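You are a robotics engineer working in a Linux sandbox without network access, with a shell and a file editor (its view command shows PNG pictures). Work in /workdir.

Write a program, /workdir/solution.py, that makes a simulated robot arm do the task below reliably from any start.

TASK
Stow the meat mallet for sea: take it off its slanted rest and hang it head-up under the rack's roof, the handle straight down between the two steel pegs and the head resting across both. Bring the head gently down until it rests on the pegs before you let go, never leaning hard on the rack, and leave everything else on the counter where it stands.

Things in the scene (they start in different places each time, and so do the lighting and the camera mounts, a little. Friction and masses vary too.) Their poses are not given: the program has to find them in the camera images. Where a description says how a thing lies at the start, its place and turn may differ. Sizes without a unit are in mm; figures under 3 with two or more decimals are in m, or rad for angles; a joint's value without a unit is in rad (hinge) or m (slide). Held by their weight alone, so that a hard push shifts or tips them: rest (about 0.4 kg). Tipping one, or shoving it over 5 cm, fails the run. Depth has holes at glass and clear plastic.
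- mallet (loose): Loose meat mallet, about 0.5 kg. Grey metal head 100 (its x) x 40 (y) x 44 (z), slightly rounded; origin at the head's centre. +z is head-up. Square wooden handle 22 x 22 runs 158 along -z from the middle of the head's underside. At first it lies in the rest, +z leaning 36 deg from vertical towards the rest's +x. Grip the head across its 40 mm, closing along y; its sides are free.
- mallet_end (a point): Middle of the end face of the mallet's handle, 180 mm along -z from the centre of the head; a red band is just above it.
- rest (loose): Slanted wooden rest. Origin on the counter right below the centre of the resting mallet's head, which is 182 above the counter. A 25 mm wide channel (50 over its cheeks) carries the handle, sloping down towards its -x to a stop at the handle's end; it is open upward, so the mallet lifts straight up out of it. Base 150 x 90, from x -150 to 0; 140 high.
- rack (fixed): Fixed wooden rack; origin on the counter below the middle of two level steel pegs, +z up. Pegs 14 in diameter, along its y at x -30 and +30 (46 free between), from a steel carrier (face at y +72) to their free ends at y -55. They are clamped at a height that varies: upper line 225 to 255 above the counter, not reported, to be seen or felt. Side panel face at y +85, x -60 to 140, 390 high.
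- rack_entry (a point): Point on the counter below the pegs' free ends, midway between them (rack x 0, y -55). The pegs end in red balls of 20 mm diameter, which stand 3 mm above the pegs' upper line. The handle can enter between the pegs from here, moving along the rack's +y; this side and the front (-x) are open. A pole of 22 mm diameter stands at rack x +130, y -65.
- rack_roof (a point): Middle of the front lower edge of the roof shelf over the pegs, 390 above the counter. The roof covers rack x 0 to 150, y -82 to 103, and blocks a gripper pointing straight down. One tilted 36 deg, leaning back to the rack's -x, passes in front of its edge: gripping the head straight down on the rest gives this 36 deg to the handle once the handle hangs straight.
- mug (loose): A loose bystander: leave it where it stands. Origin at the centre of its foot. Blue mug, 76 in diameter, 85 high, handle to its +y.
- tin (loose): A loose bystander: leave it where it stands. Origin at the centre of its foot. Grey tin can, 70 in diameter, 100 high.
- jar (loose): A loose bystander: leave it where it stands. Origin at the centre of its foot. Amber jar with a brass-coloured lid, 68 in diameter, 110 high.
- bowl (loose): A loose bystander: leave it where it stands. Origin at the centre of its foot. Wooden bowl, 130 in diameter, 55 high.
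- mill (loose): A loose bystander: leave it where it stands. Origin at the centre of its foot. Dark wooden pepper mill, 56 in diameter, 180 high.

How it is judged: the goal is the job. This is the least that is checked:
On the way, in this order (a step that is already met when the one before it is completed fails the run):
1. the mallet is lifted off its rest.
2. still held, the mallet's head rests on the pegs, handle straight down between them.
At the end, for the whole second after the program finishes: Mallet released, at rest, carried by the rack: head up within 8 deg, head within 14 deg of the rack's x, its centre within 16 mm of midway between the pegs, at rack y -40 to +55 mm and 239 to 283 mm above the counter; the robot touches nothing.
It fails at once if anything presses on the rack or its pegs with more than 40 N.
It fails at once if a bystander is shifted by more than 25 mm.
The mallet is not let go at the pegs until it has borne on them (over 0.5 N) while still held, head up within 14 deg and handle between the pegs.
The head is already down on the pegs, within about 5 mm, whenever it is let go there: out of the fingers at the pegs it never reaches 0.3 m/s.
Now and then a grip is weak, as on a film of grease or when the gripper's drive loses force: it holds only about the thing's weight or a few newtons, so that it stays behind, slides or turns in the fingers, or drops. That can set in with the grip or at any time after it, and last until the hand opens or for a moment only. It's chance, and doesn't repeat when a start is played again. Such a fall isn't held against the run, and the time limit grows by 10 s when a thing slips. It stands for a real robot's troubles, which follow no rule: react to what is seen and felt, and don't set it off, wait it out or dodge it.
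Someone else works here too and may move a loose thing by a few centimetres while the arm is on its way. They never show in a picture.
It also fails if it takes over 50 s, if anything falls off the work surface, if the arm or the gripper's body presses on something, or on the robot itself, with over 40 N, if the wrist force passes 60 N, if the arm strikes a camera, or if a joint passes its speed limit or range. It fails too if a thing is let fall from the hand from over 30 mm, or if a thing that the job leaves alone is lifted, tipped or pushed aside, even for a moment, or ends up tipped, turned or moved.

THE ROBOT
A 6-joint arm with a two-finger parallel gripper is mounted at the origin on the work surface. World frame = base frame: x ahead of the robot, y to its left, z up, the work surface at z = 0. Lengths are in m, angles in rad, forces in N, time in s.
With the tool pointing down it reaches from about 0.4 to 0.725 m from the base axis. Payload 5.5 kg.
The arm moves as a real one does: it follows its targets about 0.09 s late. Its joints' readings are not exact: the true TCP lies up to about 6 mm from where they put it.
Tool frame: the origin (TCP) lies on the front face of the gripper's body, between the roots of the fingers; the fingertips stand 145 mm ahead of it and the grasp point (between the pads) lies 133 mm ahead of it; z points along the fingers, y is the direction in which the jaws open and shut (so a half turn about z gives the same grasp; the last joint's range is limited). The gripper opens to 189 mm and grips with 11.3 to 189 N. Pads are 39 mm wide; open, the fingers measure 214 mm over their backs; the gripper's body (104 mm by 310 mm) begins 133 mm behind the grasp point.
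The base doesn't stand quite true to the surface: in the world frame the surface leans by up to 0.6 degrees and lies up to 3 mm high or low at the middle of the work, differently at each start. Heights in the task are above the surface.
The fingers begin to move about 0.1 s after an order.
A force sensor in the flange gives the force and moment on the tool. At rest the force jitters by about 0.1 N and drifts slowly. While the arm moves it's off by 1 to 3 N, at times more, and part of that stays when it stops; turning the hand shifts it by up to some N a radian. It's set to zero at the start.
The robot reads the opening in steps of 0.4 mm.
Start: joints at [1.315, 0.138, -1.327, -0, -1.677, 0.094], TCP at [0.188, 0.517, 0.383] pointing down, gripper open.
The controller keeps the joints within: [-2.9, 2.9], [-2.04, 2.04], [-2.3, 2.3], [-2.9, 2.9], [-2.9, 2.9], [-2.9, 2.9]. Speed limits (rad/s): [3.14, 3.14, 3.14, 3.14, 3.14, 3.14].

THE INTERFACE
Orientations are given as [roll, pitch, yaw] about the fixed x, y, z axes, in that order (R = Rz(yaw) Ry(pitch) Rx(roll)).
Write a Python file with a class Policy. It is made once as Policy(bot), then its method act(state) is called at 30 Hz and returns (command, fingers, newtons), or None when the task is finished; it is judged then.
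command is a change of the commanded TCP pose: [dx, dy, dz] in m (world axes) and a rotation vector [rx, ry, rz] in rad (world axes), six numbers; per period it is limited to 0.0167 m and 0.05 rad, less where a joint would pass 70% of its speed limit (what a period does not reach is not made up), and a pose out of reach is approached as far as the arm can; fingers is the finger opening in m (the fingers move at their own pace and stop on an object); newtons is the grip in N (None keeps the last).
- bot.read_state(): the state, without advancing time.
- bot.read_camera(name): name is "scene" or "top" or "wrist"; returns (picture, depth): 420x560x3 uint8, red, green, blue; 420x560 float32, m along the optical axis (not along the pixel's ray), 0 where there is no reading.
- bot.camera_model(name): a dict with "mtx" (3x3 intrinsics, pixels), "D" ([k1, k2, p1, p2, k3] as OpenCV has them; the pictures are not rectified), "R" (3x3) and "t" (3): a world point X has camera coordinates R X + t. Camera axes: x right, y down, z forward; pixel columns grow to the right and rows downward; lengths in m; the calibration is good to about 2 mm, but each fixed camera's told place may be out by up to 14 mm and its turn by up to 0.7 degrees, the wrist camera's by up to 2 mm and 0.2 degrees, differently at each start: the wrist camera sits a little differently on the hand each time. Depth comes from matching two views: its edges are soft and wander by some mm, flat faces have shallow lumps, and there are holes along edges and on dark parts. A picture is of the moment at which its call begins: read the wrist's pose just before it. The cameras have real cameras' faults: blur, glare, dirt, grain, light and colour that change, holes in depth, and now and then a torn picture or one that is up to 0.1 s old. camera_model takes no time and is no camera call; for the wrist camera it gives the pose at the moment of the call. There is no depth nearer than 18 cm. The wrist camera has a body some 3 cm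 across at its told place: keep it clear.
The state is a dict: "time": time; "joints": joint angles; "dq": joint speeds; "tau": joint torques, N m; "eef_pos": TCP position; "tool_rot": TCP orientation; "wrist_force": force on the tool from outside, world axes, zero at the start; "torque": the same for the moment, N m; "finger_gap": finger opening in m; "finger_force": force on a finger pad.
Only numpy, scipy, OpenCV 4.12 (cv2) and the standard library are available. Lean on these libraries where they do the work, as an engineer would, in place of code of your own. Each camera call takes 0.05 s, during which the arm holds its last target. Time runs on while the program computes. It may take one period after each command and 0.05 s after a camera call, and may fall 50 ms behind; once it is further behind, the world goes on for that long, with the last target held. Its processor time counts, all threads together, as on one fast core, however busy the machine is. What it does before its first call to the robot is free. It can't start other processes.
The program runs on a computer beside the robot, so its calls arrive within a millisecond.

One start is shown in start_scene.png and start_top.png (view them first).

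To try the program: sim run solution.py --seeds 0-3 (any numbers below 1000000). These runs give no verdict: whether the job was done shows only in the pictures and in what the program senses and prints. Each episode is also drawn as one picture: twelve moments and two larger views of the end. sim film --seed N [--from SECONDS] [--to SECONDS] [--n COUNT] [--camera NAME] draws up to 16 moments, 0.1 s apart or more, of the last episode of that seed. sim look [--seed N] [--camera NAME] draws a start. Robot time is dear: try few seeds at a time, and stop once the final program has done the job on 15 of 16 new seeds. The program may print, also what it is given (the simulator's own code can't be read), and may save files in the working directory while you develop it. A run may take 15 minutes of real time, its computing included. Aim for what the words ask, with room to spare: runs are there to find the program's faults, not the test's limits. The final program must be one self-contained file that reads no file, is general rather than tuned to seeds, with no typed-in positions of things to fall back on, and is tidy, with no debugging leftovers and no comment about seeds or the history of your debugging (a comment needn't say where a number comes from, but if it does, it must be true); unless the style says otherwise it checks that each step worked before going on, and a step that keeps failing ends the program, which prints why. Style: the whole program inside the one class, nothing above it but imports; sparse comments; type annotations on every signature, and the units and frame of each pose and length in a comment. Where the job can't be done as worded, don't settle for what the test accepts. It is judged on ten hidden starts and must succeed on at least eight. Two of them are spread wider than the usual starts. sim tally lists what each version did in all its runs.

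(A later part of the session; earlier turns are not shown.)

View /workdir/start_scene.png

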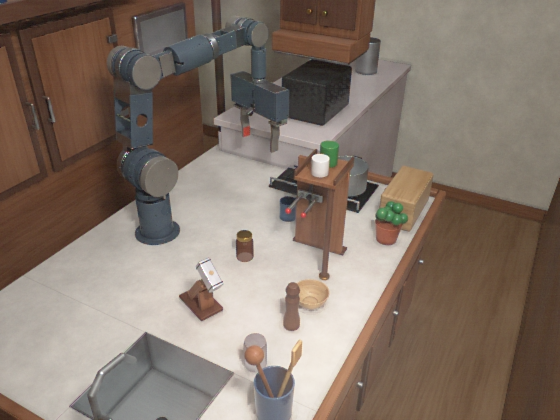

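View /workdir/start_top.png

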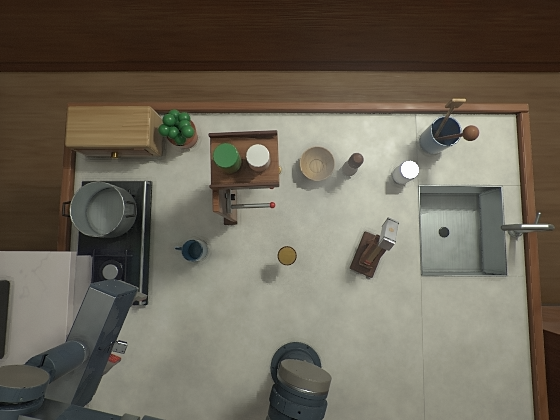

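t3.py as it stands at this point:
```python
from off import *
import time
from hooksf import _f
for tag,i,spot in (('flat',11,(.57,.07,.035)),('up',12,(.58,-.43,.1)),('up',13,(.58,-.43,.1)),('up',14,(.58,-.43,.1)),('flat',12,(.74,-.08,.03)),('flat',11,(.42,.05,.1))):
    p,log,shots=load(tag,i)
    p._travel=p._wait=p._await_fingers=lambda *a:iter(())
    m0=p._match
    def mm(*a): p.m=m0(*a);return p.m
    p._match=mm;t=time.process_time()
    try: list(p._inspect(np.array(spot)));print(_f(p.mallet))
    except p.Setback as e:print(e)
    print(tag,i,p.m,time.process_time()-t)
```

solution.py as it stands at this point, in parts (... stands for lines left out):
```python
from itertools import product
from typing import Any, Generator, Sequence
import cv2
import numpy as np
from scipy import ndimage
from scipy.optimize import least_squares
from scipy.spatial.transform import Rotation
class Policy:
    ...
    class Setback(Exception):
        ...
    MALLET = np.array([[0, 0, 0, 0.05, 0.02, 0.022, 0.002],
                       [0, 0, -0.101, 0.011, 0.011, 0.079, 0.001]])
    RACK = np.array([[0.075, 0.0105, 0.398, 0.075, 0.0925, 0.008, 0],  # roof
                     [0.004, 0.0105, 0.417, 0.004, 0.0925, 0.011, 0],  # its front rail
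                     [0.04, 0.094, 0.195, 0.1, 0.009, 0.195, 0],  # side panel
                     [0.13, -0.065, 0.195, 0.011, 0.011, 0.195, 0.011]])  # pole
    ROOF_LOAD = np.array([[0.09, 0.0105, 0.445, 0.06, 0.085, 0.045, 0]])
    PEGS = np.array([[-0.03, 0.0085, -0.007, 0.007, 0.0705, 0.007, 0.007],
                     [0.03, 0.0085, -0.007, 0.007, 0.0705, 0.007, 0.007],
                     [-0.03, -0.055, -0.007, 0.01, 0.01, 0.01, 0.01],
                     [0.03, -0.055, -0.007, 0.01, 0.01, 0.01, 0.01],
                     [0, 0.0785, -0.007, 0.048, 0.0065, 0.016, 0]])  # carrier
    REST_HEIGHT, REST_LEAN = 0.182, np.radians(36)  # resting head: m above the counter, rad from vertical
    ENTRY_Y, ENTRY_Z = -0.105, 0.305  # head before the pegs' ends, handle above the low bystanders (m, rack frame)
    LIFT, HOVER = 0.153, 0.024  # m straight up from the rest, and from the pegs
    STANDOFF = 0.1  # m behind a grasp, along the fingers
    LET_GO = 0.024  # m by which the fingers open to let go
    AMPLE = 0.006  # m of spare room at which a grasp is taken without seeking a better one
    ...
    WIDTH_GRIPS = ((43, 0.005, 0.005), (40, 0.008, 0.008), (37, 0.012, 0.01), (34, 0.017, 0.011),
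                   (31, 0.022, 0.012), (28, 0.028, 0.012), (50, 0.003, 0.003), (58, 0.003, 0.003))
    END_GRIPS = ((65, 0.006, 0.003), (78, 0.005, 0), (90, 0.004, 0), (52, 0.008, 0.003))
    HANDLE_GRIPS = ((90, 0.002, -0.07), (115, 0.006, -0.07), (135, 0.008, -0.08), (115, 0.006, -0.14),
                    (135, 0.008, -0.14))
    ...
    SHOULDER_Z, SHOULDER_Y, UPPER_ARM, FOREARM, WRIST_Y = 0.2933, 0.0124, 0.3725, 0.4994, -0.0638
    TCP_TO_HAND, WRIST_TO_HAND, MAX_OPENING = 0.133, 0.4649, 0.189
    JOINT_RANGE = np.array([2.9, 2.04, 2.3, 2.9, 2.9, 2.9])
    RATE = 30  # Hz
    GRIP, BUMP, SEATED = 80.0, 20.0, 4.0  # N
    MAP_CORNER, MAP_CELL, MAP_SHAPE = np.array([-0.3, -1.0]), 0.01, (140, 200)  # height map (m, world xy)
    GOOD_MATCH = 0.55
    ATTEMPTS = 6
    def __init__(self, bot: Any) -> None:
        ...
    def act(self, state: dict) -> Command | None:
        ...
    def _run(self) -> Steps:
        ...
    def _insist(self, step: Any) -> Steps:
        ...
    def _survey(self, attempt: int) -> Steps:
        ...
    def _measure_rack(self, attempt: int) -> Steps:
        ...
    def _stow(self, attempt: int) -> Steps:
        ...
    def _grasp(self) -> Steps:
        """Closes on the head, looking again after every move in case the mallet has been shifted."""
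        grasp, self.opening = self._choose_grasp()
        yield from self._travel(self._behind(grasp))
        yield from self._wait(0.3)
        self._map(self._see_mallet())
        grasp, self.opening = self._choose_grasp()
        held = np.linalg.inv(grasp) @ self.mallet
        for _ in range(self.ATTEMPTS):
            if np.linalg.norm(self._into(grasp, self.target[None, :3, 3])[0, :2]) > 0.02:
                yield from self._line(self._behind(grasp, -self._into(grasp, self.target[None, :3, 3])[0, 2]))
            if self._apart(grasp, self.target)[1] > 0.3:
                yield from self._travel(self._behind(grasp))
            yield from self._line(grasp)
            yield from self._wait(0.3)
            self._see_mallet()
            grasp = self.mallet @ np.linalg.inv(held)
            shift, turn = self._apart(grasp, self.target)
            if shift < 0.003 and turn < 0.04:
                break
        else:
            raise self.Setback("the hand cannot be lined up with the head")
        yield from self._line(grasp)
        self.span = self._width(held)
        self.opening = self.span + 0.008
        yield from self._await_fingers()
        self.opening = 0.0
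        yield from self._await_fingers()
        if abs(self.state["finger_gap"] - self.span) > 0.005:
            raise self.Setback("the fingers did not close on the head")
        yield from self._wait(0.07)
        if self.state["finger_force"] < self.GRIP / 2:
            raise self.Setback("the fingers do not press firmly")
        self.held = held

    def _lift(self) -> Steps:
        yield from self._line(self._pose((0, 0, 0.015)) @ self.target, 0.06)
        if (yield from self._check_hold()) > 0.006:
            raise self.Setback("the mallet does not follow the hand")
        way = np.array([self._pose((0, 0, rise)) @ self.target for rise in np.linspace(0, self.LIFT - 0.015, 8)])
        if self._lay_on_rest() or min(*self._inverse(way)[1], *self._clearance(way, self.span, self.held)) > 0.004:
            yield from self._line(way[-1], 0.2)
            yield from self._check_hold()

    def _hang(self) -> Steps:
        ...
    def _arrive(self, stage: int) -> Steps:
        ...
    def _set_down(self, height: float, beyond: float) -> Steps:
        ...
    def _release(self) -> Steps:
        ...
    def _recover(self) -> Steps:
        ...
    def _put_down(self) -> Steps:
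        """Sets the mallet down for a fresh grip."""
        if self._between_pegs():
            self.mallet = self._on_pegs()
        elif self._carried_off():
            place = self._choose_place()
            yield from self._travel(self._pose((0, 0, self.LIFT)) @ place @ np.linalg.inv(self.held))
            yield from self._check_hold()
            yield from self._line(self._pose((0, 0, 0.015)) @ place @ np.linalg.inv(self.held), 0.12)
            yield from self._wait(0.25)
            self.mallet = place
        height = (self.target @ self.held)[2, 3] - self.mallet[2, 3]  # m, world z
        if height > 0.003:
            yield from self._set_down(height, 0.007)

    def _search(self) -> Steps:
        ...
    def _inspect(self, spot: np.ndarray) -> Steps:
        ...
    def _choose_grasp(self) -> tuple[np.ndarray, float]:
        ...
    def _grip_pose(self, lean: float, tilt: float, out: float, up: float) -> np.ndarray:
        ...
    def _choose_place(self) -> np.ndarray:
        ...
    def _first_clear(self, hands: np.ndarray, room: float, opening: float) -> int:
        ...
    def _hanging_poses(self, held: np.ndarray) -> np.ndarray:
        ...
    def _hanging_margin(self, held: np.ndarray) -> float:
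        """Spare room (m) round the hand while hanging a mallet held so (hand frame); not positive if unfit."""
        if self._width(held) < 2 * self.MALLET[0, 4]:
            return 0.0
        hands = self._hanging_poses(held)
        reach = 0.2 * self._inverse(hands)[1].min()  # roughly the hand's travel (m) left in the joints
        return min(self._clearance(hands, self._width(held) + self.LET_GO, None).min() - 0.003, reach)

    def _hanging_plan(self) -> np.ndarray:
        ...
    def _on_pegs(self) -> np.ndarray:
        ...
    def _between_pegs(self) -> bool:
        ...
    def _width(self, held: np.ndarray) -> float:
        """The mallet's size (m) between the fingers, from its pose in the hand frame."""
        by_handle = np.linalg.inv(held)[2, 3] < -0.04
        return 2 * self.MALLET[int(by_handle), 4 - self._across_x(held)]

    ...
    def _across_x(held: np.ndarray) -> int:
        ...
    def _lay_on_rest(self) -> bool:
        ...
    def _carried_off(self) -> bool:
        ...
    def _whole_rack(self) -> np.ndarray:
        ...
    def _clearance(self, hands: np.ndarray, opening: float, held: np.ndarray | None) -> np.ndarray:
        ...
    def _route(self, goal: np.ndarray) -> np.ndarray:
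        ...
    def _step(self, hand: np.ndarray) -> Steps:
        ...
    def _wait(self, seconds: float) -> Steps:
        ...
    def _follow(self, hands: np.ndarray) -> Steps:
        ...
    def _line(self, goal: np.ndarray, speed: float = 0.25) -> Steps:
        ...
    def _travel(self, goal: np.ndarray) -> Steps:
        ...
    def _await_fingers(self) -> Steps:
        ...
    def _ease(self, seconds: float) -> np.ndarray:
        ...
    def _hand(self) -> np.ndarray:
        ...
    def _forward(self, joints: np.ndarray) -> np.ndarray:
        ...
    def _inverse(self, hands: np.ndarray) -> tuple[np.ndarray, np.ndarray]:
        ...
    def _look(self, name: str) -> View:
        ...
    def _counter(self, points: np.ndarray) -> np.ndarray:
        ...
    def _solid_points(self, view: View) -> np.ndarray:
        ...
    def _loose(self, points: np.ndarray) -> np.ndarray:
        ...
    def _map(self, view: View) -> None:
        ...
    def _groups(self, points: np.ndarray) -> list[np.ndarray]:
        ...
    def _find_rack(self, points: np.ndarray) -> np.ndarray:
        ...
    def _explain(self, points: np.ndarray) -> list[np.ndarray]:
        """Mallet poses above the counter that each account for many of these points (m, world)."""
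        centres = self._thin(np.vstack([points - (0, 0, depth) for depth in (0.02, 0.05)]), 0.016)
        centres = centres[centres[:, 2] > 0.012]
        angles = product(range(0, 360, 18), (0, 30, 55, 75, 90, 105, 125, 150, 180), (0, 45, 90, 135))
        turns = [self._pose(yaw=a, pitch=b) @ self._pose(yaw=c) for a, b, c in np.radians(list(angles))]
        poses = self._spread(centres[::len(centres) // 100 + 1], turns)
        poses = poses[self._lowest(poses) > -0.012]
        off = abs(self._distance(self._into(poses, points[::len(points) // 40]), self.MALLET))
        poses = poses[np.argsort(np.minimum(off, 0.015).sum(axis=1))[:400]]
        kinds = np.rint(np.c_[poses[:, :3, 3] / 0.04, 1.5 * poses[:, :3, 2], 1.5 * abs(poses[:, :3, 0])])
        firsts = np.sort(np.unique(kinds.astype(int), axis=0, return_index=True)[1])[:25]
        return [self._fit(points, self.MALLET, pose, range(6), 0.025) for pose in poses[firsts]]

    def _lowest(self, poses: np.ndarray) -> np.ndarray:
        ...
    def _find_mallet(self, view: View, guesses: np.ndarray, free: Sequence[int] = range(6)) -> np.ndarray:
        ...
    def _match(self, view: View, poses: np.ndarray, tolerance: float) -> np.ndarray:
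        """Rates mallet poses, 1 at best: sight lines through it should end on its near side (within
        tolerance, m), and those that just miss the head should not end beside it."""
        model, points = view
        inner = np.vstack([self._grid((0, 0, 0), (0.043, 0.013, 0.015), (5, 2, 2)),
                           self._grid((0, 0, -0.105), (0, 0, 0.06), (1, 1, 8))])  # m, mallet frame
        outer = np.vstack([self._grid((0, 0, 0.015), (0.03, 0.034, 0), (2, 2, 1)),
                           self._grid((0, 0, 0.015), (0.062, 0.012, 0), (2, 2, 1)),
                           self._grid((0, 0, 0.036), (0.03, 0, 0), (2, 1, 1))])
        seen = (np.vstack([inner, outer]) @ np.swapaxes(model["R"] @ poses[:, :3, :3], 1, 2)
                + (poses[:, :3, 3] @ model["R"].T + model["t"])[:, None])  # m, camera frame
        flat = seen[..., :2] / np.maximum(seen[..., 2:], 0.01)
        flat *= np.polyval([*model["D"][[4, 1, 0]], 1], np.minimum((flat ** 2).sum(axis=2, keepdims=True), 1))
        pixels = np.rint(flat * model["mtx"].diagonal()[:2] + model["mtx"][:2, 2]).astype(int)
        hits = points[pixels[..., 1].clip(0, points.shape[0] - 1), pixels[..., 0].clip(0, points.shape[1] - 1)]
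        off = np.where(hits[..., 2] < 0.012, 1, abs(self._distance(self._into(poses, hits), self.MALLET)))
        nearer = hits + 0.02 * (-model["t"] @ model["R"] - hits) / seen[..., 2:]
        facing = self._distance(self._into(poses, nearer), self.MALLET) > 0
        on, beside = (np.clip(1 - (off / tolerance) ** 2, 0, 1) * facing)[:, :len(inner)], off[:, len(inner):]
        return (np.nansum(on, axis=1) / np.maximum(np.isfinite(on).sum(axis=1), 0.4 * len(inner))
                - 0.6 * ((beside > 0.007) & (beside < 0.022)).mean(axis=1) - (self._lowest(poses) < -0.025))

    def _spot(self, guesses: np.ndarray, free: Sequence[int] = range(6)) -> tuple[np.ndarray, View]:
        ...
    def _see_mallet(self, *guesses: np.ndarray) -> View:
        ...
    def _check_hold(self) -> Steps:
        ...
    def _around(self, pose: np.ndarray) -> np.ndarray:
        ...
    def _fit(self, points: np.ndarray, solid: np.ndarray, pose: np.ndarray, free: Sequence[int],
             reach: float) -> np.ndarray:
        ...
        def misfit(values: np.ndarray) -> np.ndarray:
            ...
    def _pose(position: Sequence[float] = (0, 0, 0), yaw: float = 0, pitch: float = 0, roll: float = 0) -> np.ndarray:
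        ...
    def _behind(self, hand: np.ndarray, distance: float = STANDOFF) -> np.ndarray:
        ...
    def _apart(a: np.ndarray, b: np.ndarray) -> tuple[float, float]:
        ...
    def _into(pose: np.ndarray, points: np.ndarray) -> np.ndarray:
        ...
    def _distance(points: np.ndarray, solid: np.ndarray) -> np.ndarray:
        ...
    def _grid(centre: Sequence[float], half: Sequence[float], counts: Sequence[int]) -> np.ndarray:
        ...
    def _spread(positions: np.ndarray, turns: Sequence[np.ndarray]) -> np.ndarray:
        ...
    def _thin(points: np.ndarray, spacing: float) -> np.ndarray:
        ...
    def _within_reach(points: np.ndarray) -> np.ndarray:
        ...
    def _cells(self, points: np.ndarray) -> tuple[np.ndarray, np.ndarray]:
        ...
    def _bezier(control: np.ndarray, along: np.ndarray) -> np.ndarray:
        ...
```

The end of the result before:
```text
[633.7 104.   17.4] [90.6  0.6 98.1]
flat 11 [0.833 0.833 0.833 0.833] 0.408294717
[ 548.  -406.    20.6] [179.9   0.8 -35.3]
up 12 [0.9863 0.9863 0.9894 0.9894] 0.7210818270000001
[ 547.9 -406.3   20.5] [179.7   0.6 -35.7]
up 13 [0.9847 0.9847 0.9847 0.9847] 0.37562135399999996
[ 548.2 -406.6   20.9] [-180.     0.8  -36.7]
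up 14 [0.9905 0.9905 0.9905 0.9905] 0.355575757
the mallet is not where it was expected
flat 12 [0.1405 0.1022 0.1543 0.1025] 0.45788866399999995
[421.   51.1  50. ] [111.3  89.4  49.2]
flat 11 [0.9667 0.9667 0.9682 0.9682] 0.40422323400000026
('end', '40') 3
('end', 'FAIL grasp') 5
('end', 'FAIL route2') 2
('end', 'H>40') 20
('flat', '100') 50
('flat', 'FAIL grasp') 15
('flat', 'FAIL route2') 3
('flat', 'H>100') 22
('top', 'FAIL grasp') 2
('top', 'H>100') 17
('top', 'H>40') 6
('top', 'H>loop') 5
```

```bash
cd /workdir; python3 - <<'E'
s=open('/workdir/solution.py').read()
a="""        return [self._fit(points, self.MALLET, pose, range(6), 0.025) for pose in poses[firsts]]
"""
assert a in s
s=s.replace(a,"""        fits = np.reshape([self._fit(points, self.MALLET, pose, range(6), 0.025) for pose in poses[firsts]], (-1, 4, 4))
        local = self._into(fits, points)  # m, mallet frame
        on_handle = (abs(self._distance(local, self.MALLET)) < 0.003) & (local[..., 2] < -0.1)
        return list(fits[on_handle.sum(axis=1) >= 15])
""")
open('/workdir/solution.py','w').write(s)
E
OMP_NUM_THREADS=1 python3 t3.py
(cat solution.py hooks.py inject.py; echo "PLAN={'0.0347':(2.9,12),'0.0779':(1.5,12),'0.0404':(5.4,12)}") > devi.py; sim run devi.py --seeds 9-11
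```

```text
[633.7 104.   17.4] [90.6  0.6 98.1]
flat 11 [0.833 0.833 0.833 0.833] 0.39740098300000004
[ 548.  -406.    20.6] [179.9   0.8 -35.3]
up 12 [0.9863 0.9863 0.9894 0.9894] 0.7642030639999999
[ 547.9 -406.3   20.5] [179.7   0.6 -35.7]
up 13 [0.9847 0.9847 0.9847 0.9847] 0.3792421859999997
[ 548.2 -406.6   20.9] [-180.     0.8  -36.7]
up 14 [0.9905 0.9905 0.9905 0.9905] 0.3870451290000001
the mallet is not where it was expected
flat 12 [0.1405 0.1022 0.1543 0.1025] 0.45761982599999973
the mallet is not where it was expected
flat 11 [] 0.32982005700000006
seed 9: stopped at 48.37 s: the program stopped with an error, or used up its computing time (48.37 s, 3.4 s of it while the program computed)
  peaks (forces smoothed over 0.04 s; joint_speed as a share of its limit): {'wrist_N': 7.09, 'joint_speed': 0.53}
  printed:
    Traceback (most recent call last):
      File "/workdir/devi.py", line 868, in act
        r=super().act(st)
      File "/workdir/devi.py", line 846, in act
        if r is None or (st['time']>48 and not s.saved): s.saved=True;s.save()
                                                                      ~~~~~~^^
      File "/workdir/devi.py", line 841, in save
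        pickle.dump((s.log,s.shots),open(f'data/r_{s.tag}.pkl','wb'));print('tag',s.tag)
        ~~~~~~~~~~~^^^^^^^^^^^^^^^^^^^^^^^^^^^^^^^^^^^^^^^^^^^^^^^^^^
    OSError: [Errno 27] File too large
     0.05  mallet [ 524.5 -370.4  181.7] [ -3.   34.7 -21. ] [83.4 84.3 83.4 84.6]
     2.47 rack [598.5 171.1  -1. ] [-0.8  0.5  0.7] peg 224.4 coarse [618.7 179.    0. ] [ 0.   0.  -0.2]
     4.65  mallet [ 514.3 -373.3  183.6] [ -0.4  36.6 -19.1] [98.9 98.9 99.  99.2]
     5.67  mallet [ 514.4 -374.   183.9] [ -0.4  36.6 -19.1] [99.5 99.4 99.5 99.5]
     7.25  grip [-5.   0.   3.5] [180. -43.   0.] [99.4 99.4 99.4 99.4] ff 80 [-2.5 -1.8 -5.4]
     8.60  grip [-4.9  0.   3.5] [180.  -42.9   0. ] [99.3 99.3 99.3 99.3] ff 80 [-2.5 -1.3 -4.9]
     9.58 INJECT [ -45.7 -370.1  345.6] [174.4 -22.5 -12.5]
    10.2 s: the mallet slipped out of the fingers; trying again.
    11.52 nomatch [  0.2  -0.4  -0.3 -14. ]
    11.57 nomatch [ 6.5 -3.  -8.   0.2]
    13.94  mallet [778.2  82.2  27.9] [ 179.9  -10.9 -113. ] [99. 99. 99. 99.]
    18.31 nomatch [42.4 42.7 42.4 42.7]
    18.42 nomatch [42.6 40.4 42.5 42.4]
    18.4 s: the mallet is not where it was expected; trying again.
    18.53 nomatch [40.6 42.7 40.4 42.7]
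    18.64 nomatch [40.3 40.3 42.4 42.4]
    23.58 nomatch [14.7 21.6 27.  37.2]
    25.42  mallet [778.3  82.2  27.8] [ 180.   -10.8 -113.3] [99.3 99.3 98.8 98.8]
    29.60 nomatch [40.5 42.6 42.6 40.5]
    29.71 nomatch [42.4 40.2 42.4 42.4]
    29.7 s: the mallet is not where it was expected; trying again.
    29.81 nomatch [40.3 40.4 40.3 40.3]
    29.93 nomatch [42.2 42.2 42.2 42.2]
    34.33  mallet [777.9  82.7  27.6] [-179.9  -10.8 -113.7] [23.1 24.2 37.2 98.8]
    38.64 nomatch [40.3 40.2 40.2 40.3]
    38.75 nomatch [42.4 42.4 42.4 42.4]
    38.8 s: the mallet is not where it was expected; trying again.
    38.85 nomatch [42.1 42.1 42.1 42. ]
    38.96 nomatch [42.8 42.8 42.8 42.8]
    43.46  mallet [778.   82.4  27.9] [ 179.8  -10.7 -113.3] [99.1 99.1 99.1 99.2]
    47.78 nomatch [40.4 40.4 42.6 40.4]
    47.88 nomatch [42.2 42.3 42.2 42.3]
    47.9 s: the mallet is not where it was expected; trying again.
    48.00 nomatch [39.9 39.9 39.9 39.9]
    48.12 nomatch [42.4 42.5 40.4 40.3]
seed 10: ran (41.21 s, 1.36 s of it while the program computed)
  peaks (forces smoothed over 0.04 s; joint_speed as a share of its limit): {'wrist_N': 7.51, 'joint_speed': 0.34}
  printed:
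     0.05  mallet [ 495.4 -357.1  181. ] [ -0.3  35.1 -35.6] [92.7 92.7 96.6 92.7]
     2.36 rack [593.  224.   -0.1] [-0.2  0.7  8.5] peg 233.1 coarse [597.1 230.4   0. ] [0.  0.  6.3]
     4.61  mallet [ 502.3 -357.7  181.1] [ -0.4  37.  -33.7] [95.9 95.7 95.9 95.9]
     5.66  mallet [ 502.5 -358.7  181.4] [ -0.1  37.  -34. ] [99.3 99.3 99.4 99.2]
     7.24  grip [-4.9 -0.   3.7] [180. -43.   0.] [99.6 99.6 99.6 99.6] ff 80 [ 1.8  0.9 -6.2]
     8.16 INJECT [-179.7 -563.6  311.1] [-179.4   -6.4  -42.7]
     8.59 nomatch [9.7 0.  5.5 0. ]
     8.64 nomatch [25.8 33.4  5.1 28.4]
    8.6 s: the mallet is not where it was expected; trying again.
    8.8 s: the mallet slipped out of the fingers; trying again.
    10.09 nomatch [ 0.8 13.2  4.4 17. ]
    10.14 nomatch [ 0.4 10.8  2.7 11. ]
    11.89  mallet [ 582.4 -410.    19.6] [179.9   0.9 -25.8] [98.5 98.5 98.5 98.6]
    15.09  mallet [ 580.9 -412.4   23.3] [-179.6    0.9  -23.7] [61.9 76.2 76.  74.1]
    16.17  mallet [ 583.  -412.7   23.5] [-179.4    0.1  -22.5] [72.7 67.4 67.  71.9]
    17.83  grip [  -0.    -7.9 -140.6] [  0.  -44.9 -90. ] [76.7 76.7 76.7 76.6] ff 79 [-0.4 -0.4 -5.3]
    17.8 s: the mallet cannot be hung as it is held; trying again.
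    18.08  grip [  -0.    -7.8 -140.9] [  0.  -44.8 -90. ] [74.1 74.1 74.1 74.1] ff 79 [-0.5 -0.6 -5.7]
    19.73 down [-104.1 -628.6 -235.7] [-179.    -0.3  -31. ] F [ 0.7 -0.1  7.3] max 8.8 margin 0.0 q3 -1.19
    20.93  mallet [ 578.6 -412.6   22.9] [180.    1.4 -25.4] [79.3 76.6 73.6 78.8]
    21.80  mallet [ 580.7 -411.5   23.6] [-179.3    0.3  -21.8] [73.9 68.  74.2 65.6]
    22.88  mallet [ 580.8 -412.2   23. ] [-179.6    0.8  -23.1] [74.7 65.2 74.7 72.9]
    24.50  grip [   0.    -4.6 -146.8] [ -0.  -42.9 -90. ] [63.6 63.6 63.6 63.6] ff 80 [-0.7 -0.7 -5.4]
    24.5 s: the mallet does not follow the hand; trying again.
    24.75  grip [   0.    -4.5 -146.8] [  0.  -42.8 -90. ] [64.  64.  64.  31.2] ff 80 [-0.2 -0.6 -5.5]
    26.00 down [-107.2 -629.4 -235.3] [178.8   0.3 -31.6] F [0.9 1.2 7.6] max 7.6 margin 0.0 q3 -1.16
    27.20  mallet [ 577.5 -413.7   22.9] [179.8   1.5 -23.9] [79.9 79.5 79.9 82.1]
    27.85  mallet [ 581.8 -412.6   24. ] [-179.1   -0.5  -17.9] [65.9 67.4 61.8 63.1]
    28.93  mallet [ 579.6 -413.9   22.8] [-179.9    1.   -21.3] [73.2 67.2 67.1 67.6]
    29.60  mallet [ 579.9 -413.4   23.1] [-179.7    1.   -21.2] [67.3 69.5 69.4 67.3]
    31.18  grip [   0.    -7.9 -139.3] [  0. -45. -90.] [77. 77. 77. 77.] ff 80 [-0.4 -0.3 -5.6]
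    31.2 s: the mallet cannot be hung as it is held; trying again.
    31.43  grip [  -0.    -7.9 -139.3] [  0.  -44.9 -90. ] [75.8 76.  76.  75.9] ff 80 [-0.4 -0.4 -5.5]
    33.15 down [-107.3 -628.8 -235.8] [-179.2    0.5  -29.7] F [0.4 0.6 7.4] max 7.4 margin 0.0 q3 -1.21
    34.35  mallet [ 579.9 -412.9   23.5] [-179.5    0.4  -18.4] [63.9 72.2 61.8 61.8]
    35.15  mallet [ 578.3 -413.7   22.9] [-179.9    1.1  -21. ] [73.3 79.  79.1 73.3]
    36.23  mallet [ 580.6 -412.6   23.2] [-179.4    0.6  -18.6] [73.8 64.2 63.7 73.8]
    36.87  mallet [ 578.1 -413.9   22.7] [179.8   1.4 -22.9] [73.5 73.5 73.5 73.5]
    37.52  mallet [ 578.7 -412.3   23. ] [-179.5    1.   -19.4] [71.2 73.3 65.  74.7]
    38.18  mallet [ 579.2 -413.1   23.1] [-179.7    1.   -20.2] [74.5 74.6 67.5 74.8]
    39.77  grip [   0.    -8.1 -140.3] [ -0.  -44.9 -90. ] [75.7 75.7 75.7 75.7] ff 80 [-0.3 -0.8 -5.7]
    Giving up: the mallet cannot be hung as it is held.
    tag 0.0779
seed 11: ran (18.61 s, 0.24 s of it while the program computed)
  peaks (forces smoothed over 0.04 s; joint_speed as a share of its limit): {'wrist_N': 11.35, 'joint_speed': 0.43}
  printed:
     0.05  mallet [ 482.2 -303.6  181.3] [ -1.5  35.5 -16.7] [89.5 89.5 89.5 89.5]
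     2.30 rack [492.2 336.1  -4.5] [-1.  -0.1 -2.1] peg 238.4 coarse [483.8 335.3   0. ] [ 0.   0.  -1.7]
     4.92  mallet [ 492.2 -296.4  180.1] [ -0.9  36.1 -17.6] [99.4 99.4 99.3 99.3]
     5.97  mallet [ 492.6 -296.4  180.1] [ -0.4  36.1 -16.9] [99.4 99.4 99.3 99.4]
     7.55  grip [-5.1 -0.   4.7] [180. -43.   0.] [99.5 99.4 99.5 99.5] ff 80 [-1.6  1.2 -4.4]
     8.90  grip [-5.  -0.   4.7] [180. -43.   0.] [99.6 99.6 99.6 99.6] ff 80 [-1.4  1.4 -4.9]
    11.45  grip [-5.  -0.   4.6] [180. -43.   0.] [99.5 99.5 99.5 99.5] ff 80 [-2.8  0.8 -5.8]
    12.37 INJECT [ -4.8 -22.7 307.2] [179.7 -42.9   0.2]
    13.03  grip [-3.7  0.  31.4] [180.  -43.1   0. ] [99.6 99.6 99.6 99.6] ff 80 [-5.4  0.9  9.5]
    13.72  grip [-3.8 -0.  31.5] [180.  -43.2   0. ] [99.3 99.3 99.3 99.3] ff 80 [-2.8  0.6 -6.2]
    15.73 down [ 0.5 -9.4  0.7] [ 0. -0.  0.] F [-0.6 -0.1  7.4] max 7.4 margin 17.4 q3 -2.01
    15.93  grip [-3.8 -0.  31.5] [180.  -43.1   0. ] [99.5 99.5 99.5 99.5] ff 80 [-3.3  0.8  0.9]
    17.18 HUNG [  0.4 -10.4   0.7] [ 0.1 -0.1 -1. ] [93.3 99.3 99.2 93.2]
    The mallet hangs on the pegs.
    tag 0.0404
seed 9 drawn, picture: /workdir/pics/film_24_9.png
seed 10 drawn, picture: /workdir/pics/film_24_10.png
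seed 11 drawn, picture: /workdir/pics/film_24_11.png
3 run
```

```bash
cd /workdir; python3 - <<'E'
s=open('/workdir/solution.py').read()
def rep(a,b,n=1):
    global s
    assert s.count(a)==n,(s.count(a),a)
    s=s.replace(a,b)
rep("""        if self._lay_on_rest() or min(*self._inverse(way)[1], *self._clearance(way, self.span, self.held)) > 0.004:
            yield from self._line(way[-1], 0.2)
            yield from self._check_hold()
""","""        if not self._lay_on_rest():
            room = self._clearance(way, self.span, self.held)
            free = (room >= min(room[0] - 0.002, 0.008)) & (self._inverse(way)[1] > 0.02)
            way = way[:max(np.cumprod(free).sum(), 1)]
        yield from self._line(way[-1], 0.2)
        yield from self._check_hold()
""")
rep("        elif self._carried_off():","        elif self._carried_off() or self._by_handle(self.held):")
rep("""        by_handle = np.linalg.inv(held)[2, 3] < -0.04
        return 2 * self.MALLET[int(by_handle), 4 - self._across_x(held)]
""","""        return 2 * self.MALLET[self._by_handle(held), 4 - self._across_x(held)]

    @staticmethod
    def _by_handle(held: np.ndarray) -> int:
        \"\"\"1 if the fingers are on the handle of a mallet held so (hand frame), 0 if on its head.\"\"\"
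        return int(np.linalg.inv(held)[2, 3] < -0.04)
""")
rep("if self._width(held) < 2 * self.MALLET[0, 4]:","if self._by_handle(held):")
rep("(0, 0, 0.06), (1, 1, 8))","(0, 0, 0.068), (1, 1, 16))")
rep("0.4 * len(inner))","len(inner) / 3)")
rep("shift < 0.003 and turn < 0.04","shift < 0.005 and turn < 0.08")
open('/workdir/solution.py','w').write(s)
h=open('hooks.py').read().replace("(s.log,s.shots),","(s.log,s.shots[:20]),");open('hooks.py','w').write(h)
E
OMP_NUM_THREADS=1 python3 t3.py | grep -c expected
(cat solution.py hooks.py inject.py; echo "PLAN={'0.0347':(2.9,12),'0.0779':(1.5,12),'0.0404':(2.9,12)}") > devi.py; sim run devi.py --seeds 9-11
```

```text
2
seed 9: stopped at 28.02 s: the arm or the gripper's body pressed on something with over 40 N (arm wrist1 on rack_c5) (28.02 s, 0.97 s of it while the program computed)
  peaks (forces smoothed over 0.04 s; joint_speed as a share of its limit): {'wrist_N': 11.35, 'joint_speed': 0.53}
  printed:
     0.05  mallet [ 524.5 -370.4  181.7] [ -2.9  34.7 -21.3] [78.  78.1 79.7 79.7]
     2.52 rack [598.9 171.2  -1.1] [-0.8  0.5  0.6] peg 224.5 coarse [618.7 179.    0. ] [ 0.   0.  -0.2]
     4.70  mallet [ 514.3 -373.5  183.5] [ -0.2  36.6 -18.9] [99.3 99.3 99.4 99.3]
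     5.78  mallet [ 514.3 -373.9  183.9] [ -0.5  36.6 -19.3] [99.4 99.4 99.4 99.4]
     7.36  grip [-4.8 -0.   4.5] [180. -43.   0.] [99.3 99.2 99.2 99.3] ff 80 [-2.7 -1.6 -4.7]
     8.71  grip [-4.8  0.   4.5] [180. -43.   0.] [99.4 99.4 99.4 99.4] ff 80 [-2.8 -0.8 -4.8]
     9.69 INJECT [ -55.9 -357.8  371.5] [174.2 -19.3 -12.9]
    10.3 s: the mallet slipped out of the fingers; trying again.
    11.62 nomatch [-16.8 -26.2  -6.   -9.1]
    11.72 nomatch [-19.9 -13.5 -15.4 -26.1]
    13.51  mallet [630.2 100.8  18. ] [ 90.5   0.2 103.4] [93.1 93.1 93.1 93.1]
    15.07  mallet [629.9 101.3  17.7] [ 90.5   0.3 103.6] [99.3 99.3 99.3 98.9]
    16.18  mallet [630.  101.6  18.2] [ 90.6   0.5 103.5] [99.1 99.1 99.1 99.4]
    17.50  grip [  0.    6.3 -69.9] [  0.  -64.7  90. ] [99.3 99.3 99.3 99.3] ff 80 [-1.5 -1.9 -4.2]
    18.85  grip [  0.    6.6 -69.7] [  0. -65.  90.] [95.6 95.6 95.6 95.6] ff 80 [-1.6 -1.5 -4.5]
    18.9 s: the mallet cannot be hung as it is held; trying again.
    19.10  grip [  0.    6.6 -69.7] [  0. -65.  90.] [95.8 95.8 95.8 95.8] ff 80 [-1.8 -2.1 -4.5]
    21.02  grip [  0.    6.3 -69.8] [  0.  -64.7  90. ] [99.4 99.4 99.4 99.4] ff 80 [-0.7 -1.1 -4.8]
    24.51 down [-182.1 -329.6 -230. ] [ 89.   -0.3 124.4] F [-1.1  0.2  9.3] max 9.3 margin 0.0 q3 -2.17
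    25.71  mallet [ 421.6 -160.4   21.7] [ 90.3   0.1 125. ] [99. 99. 99. 99.]
    27.54  mallet [ 421.8 -163.4   22.8] [ 90.5  -0.8 125.2] [99.3 99.3 99.3 99.3]
seed 10: ran (44.41 s, 2.12 s of it while the program computed)
  peaks (forces smoothed over 0.04 s; joint_speed as a share of its limit): {'wrist_N': 7.74, 'joint_speed': 0.47}
  printed:
     0.05  mallet [ 495.4 -357.1  181. ] [ -0.5  35.2 -35.5] [93.2 93.2 93.1 93.1]
     2.47 rack [593.  223.9  -0.1] [-0.2  0.6  8.6] peg 233.2 coarse [597.1 230.4   0. ] [0.  0.  6.3]
     4.72  mallet [ 502.2 -357.8  181.1] [  0.1  37.1 -33.6] [98.8 98.9 98.9 98.9]
     5.82  mallet [ 502.2 -358.9  181.5] [  0.4  36.9 -33.3] [99.4 99.4 99.4 99.4]
     7.40  grip [-4.9  0.   5. ] [180.  -43.1   0. ] [99.2 99.2 99.2 99.2] ff 80 [ 1.6  1.2 -5.3]
     8.32 INJECT [-180.4 -563.6  313.9] [-179.    -6.8  -42.2]
     8.75 nomatch [27.1 28.5 -6.   0. ]
     8.80 nomatch [11.6 46.8  9.7 15.9]
    8.8 s: the mallet is not where it was expected; trying again.
    8.9 s: the mallet slipped out of the fingers; trying again.
    10.25 nomatch [ 8.3 11.7  2.9 15.9]
    10.30 nomatch [15.6  0.  -0.3 -6.3]
    12.18 nomatch [23.5  4.6 19.   4. ]
    13.78  mallet [ 553.  -393.5   19.3] [179.8  -1.  156.2] [99.2 99.2 99.2 99.4]
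    17.12  mallet [ 549.3 -397.9   23.5] [-179.9   -1.4  154.6] [96.4 96.4 96.4 96.4]
    18.20  mallet [ 550.  -397.8   23.3] [-179.9   -1.3  154.4] [99.2 99.2 99.2 99.3]
    19.58  grip [  -0.     7.5 -139.5] [  0. -45.  90.] [93.4 93.4 93.4 93.4] ff 80 [-0.2 -0.7 -5.4]
    20.93  grip [  -0.     7.4 -139.5] [ -0.  -44.9  90. ] [99.7 99.7 99.7 99.7] ff 80 [-0.  -0.7 -5.5]
    20.9 s: the mallet cannot be hung as it is held; trying again.
    21.18  grip [  -0.     7.4 -139.5] [ -0.  -44.9  90. ] [98.9 98.8 99.3 98.9] ff 80 [-0.3 -0.7 -5.2]
    24.14  grip [  -0.     7.4 -139.4] [ -0.  -44.6  90. ] [99.2 99.2 99.2 99.2] ff 80 [ 0.8  0.8 -5.6]
    27.62 down [-301.8 -302.1 -237.9] [ 89.3   0.  116.5] F [-0.3 -1.   6.2] max 6.2 margin 0.0 q3 -2.17
    28.82  mallet [ 340.  -118.3   22.5] [ 90.1  -0.2 124.8] [99.5 99.5 99.5 99.5]
    31.45  mallet [ 336.8 -123.5   23.3] [ 90.4  -0.9 124.8] [99.4 99.4 99.4 99.4]
    32.55  mallet [ 337.6 -123.9   23.3] [ 90.3  -1.  124.8] [98.3 98.3 98.3 98.3]
    34.07  grip [0.  5.7 1.8] [180.  -64.9 -90. ] [99.3 99.3 99.3 99.3] ff 80 [-0.2  0.2 -5.7]
    35.42  grip [0.  5.7 1.7] [-180.   -65.2  -90. ] [99.5 58.3 99.5 99.5] ff 80 [-0.5  0.7 -5.7]
    38.29  grip [0.  5.7 1.8] [-180.  -65.  -90.] [99.1 99.1 61.5 99.1] ff 80 [-0.7  0.2 -5.3]
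    39.98  grip [0.  5.6 1.9] [-180.   -65.2  -90. ] [99.2 79.7 99.2 80. ] ff 80 [-0.5  0.1 -5.1]
    41.52 down [ 0.3 -9.9  3.9] [   0.1    0.1 -180. ] F [ 0.  -1.9  9. ] max 9.0 margin 23.0 q3 -1.14
    41.73  grip [0.  5.6 1.8] [-180.   -65.1  -90. ] [98.8 98.8 98.8 98.8] ff 80 [-0.3 -1.6  4. ]
    42.98 HUNG [-1.2 -9.8  3.6] [ -0.7   0.7 179.9] [99.1 99.1 99.1 99.1]
    The mallet hangs on the pegs.
    tag 0.0779
seed 11: ran (49.19 s, 1.14 s of it while the program computed)
  peaks (forces smoothed over 0.04 s; joint_speed as a share of its limit): {'wrist_N': 8.96, 'joint_speed': 0.48}
  printed:
     0.05  mallet [ 482.2 -303.6  181.3] [ -1.5  35.5 -16.7] [91.8 92.5 92.5 92.5]
     2.37 rack [492.3 336.1  -4.5] [-1.  -0.1 -2. ] peg 238.3 coarse [483.8 335.3   0. ] [ 0.   0.  -1.7]
     4.98  mallet [ 492.3 -296.1  180.1] [ -1.2  36.1 -17.9] [99.6 99.6 99.5 99.5]
     6.08  mallet [ 492.6 -296.3  180.2] [ -0.4  36.2 -16.9] [99.4 99.4 99.4 99.4]
     7.67  grip [-5.2  0.   5.2] [180.  -43.1   0. ] [99.5 99.5 99.5 99.5] ff 80 [-1.5  1.4 -4.6]
     9.02  grip [-5.1 -0.   5.2] [180. -43.   0.] [99.5 99.5 99.5 99.5] ff 80 [-1.5  1.1 -4.7]
    10.00 INJECT [  34.  -486.5  384.8] [174.3  -7.8 -13.4]
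    10.6 s: the mallet slipped out of the fingers; trying again.
    11.93 nomatch [38.5 38.2 36.2 37.7]
    11.98 nomatch [38.4 37.2 39.3 39.2]
    14.07  mallet [662.2 -56.   19. ] [179.7   0.5  19.2] [99.1 99.1 99.1 99.1]
    18.22  mallet [665.9 -51.2  20.3] [179.7  -0.1  20.1] [96.3 96.3 96.3 96.3]
    19.34  mallet [666.4 -51.9  20.7] [179.3  -0.2  19.7] [96.3 96.3 96.2 96.2]
    20.73  grip [ -6.9   0.  -81.5] [ -0.  -45.1 180. ] [99.6 99.6 99.6 99.6] ff 80 [-1.3  1.4 -4.5]
    22.07  grip [ -7.    0.  -81.5] [ -0.  -45.1 180. ] [99.4 99.4 99.4 99.4] ff 80 [-1.1  1.1 -4.2]
    22.1 s: the mallet cannot be hung as it is held; trying again.
    22.32  grip [ -6.9   0.  -81.5] [ -0. -45. 180.] [99.3 99.3 99.3 99.3] ff 80 [-0.9  1.2 -4.3]
    27.41  grip [ -7.2   0.  -81.4] [ -0. -45. 180.] [99.7 99.6 99.6 99.6] ff 80 [ 0.1 -1.5 -5.6]
    31.52 down [-135.9 -461.8 -216.2] [20.5 88.9 92.6] F [-0.2 -1.2  7.8] max 7.8 margin 0.0 q3 -1.74
    32.73  mallet [ 340.6 -119.5   48. ] [-88.2  89.3 -18.2] [99.2 99.2 99.2 99.2]
    35.84  mallet [ 340.6 -122.6   49.6] [-136.4   89.4  -66.6] [99.4 99.4 99.4 99.4]
    36.97  mallet [ 340.3 -122.2   49.3] [-159.7   89.6  -89.4] [99.5 99.5 99.5 99.5]
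    38.55  grip [-3.1  0.   2.6] [180.  -49.8   0. ] [99.3 99.3 99.3 99.3] ff 80 [ 0.6  1.8 -4.4]
    39.90  grip [-3.2 -0.   2.6] [180.  -49.9  -0. ] [99.8 99.8 99.8 99.8] ff 80 [ 0.5  1.9 -4.2]
    42.75  grip [-3.1 -0.   2.7] [180.  -49.9  -0. ] [99.4 99.4 99.4 99.4] ff 80 [-3.1  0.7 -5.8]
    44.33  grip [-3.2 -0.   2.7] [180. -50.   0.] [99.4 99.4 99.4 99.4] ff 80 [-3.4  1.1 -5.1]
    46.32 down [ 0.4 -9.4  1.1] [ 0.  -0.1  0. ] F [-0.7 -0.7  6.9] max 6.9 margin 1.8 q3 -2.18
    46.52  grip [-3.2  0.   2.6] [180. -50.   0.] [99.2 99.2 99.2 99.2] ff 80 [-4.   0.1  1.5]
    47.77 HUNG [  0.5 -10.4   1.2] [-0.1 -0.3 -0.2] [98.5 98.3 98.4 98.4]
    The mallet hangs on the pegs.
    tag 0.0404
seed 9 drawn, picture: /workdir/pics/film_27_9.png
seed 10 drawn, picture: /workdir/pics/film_27_10.png
seed 11 drawn, picture: /workdir/pics/film_27_11.png
3 run
```

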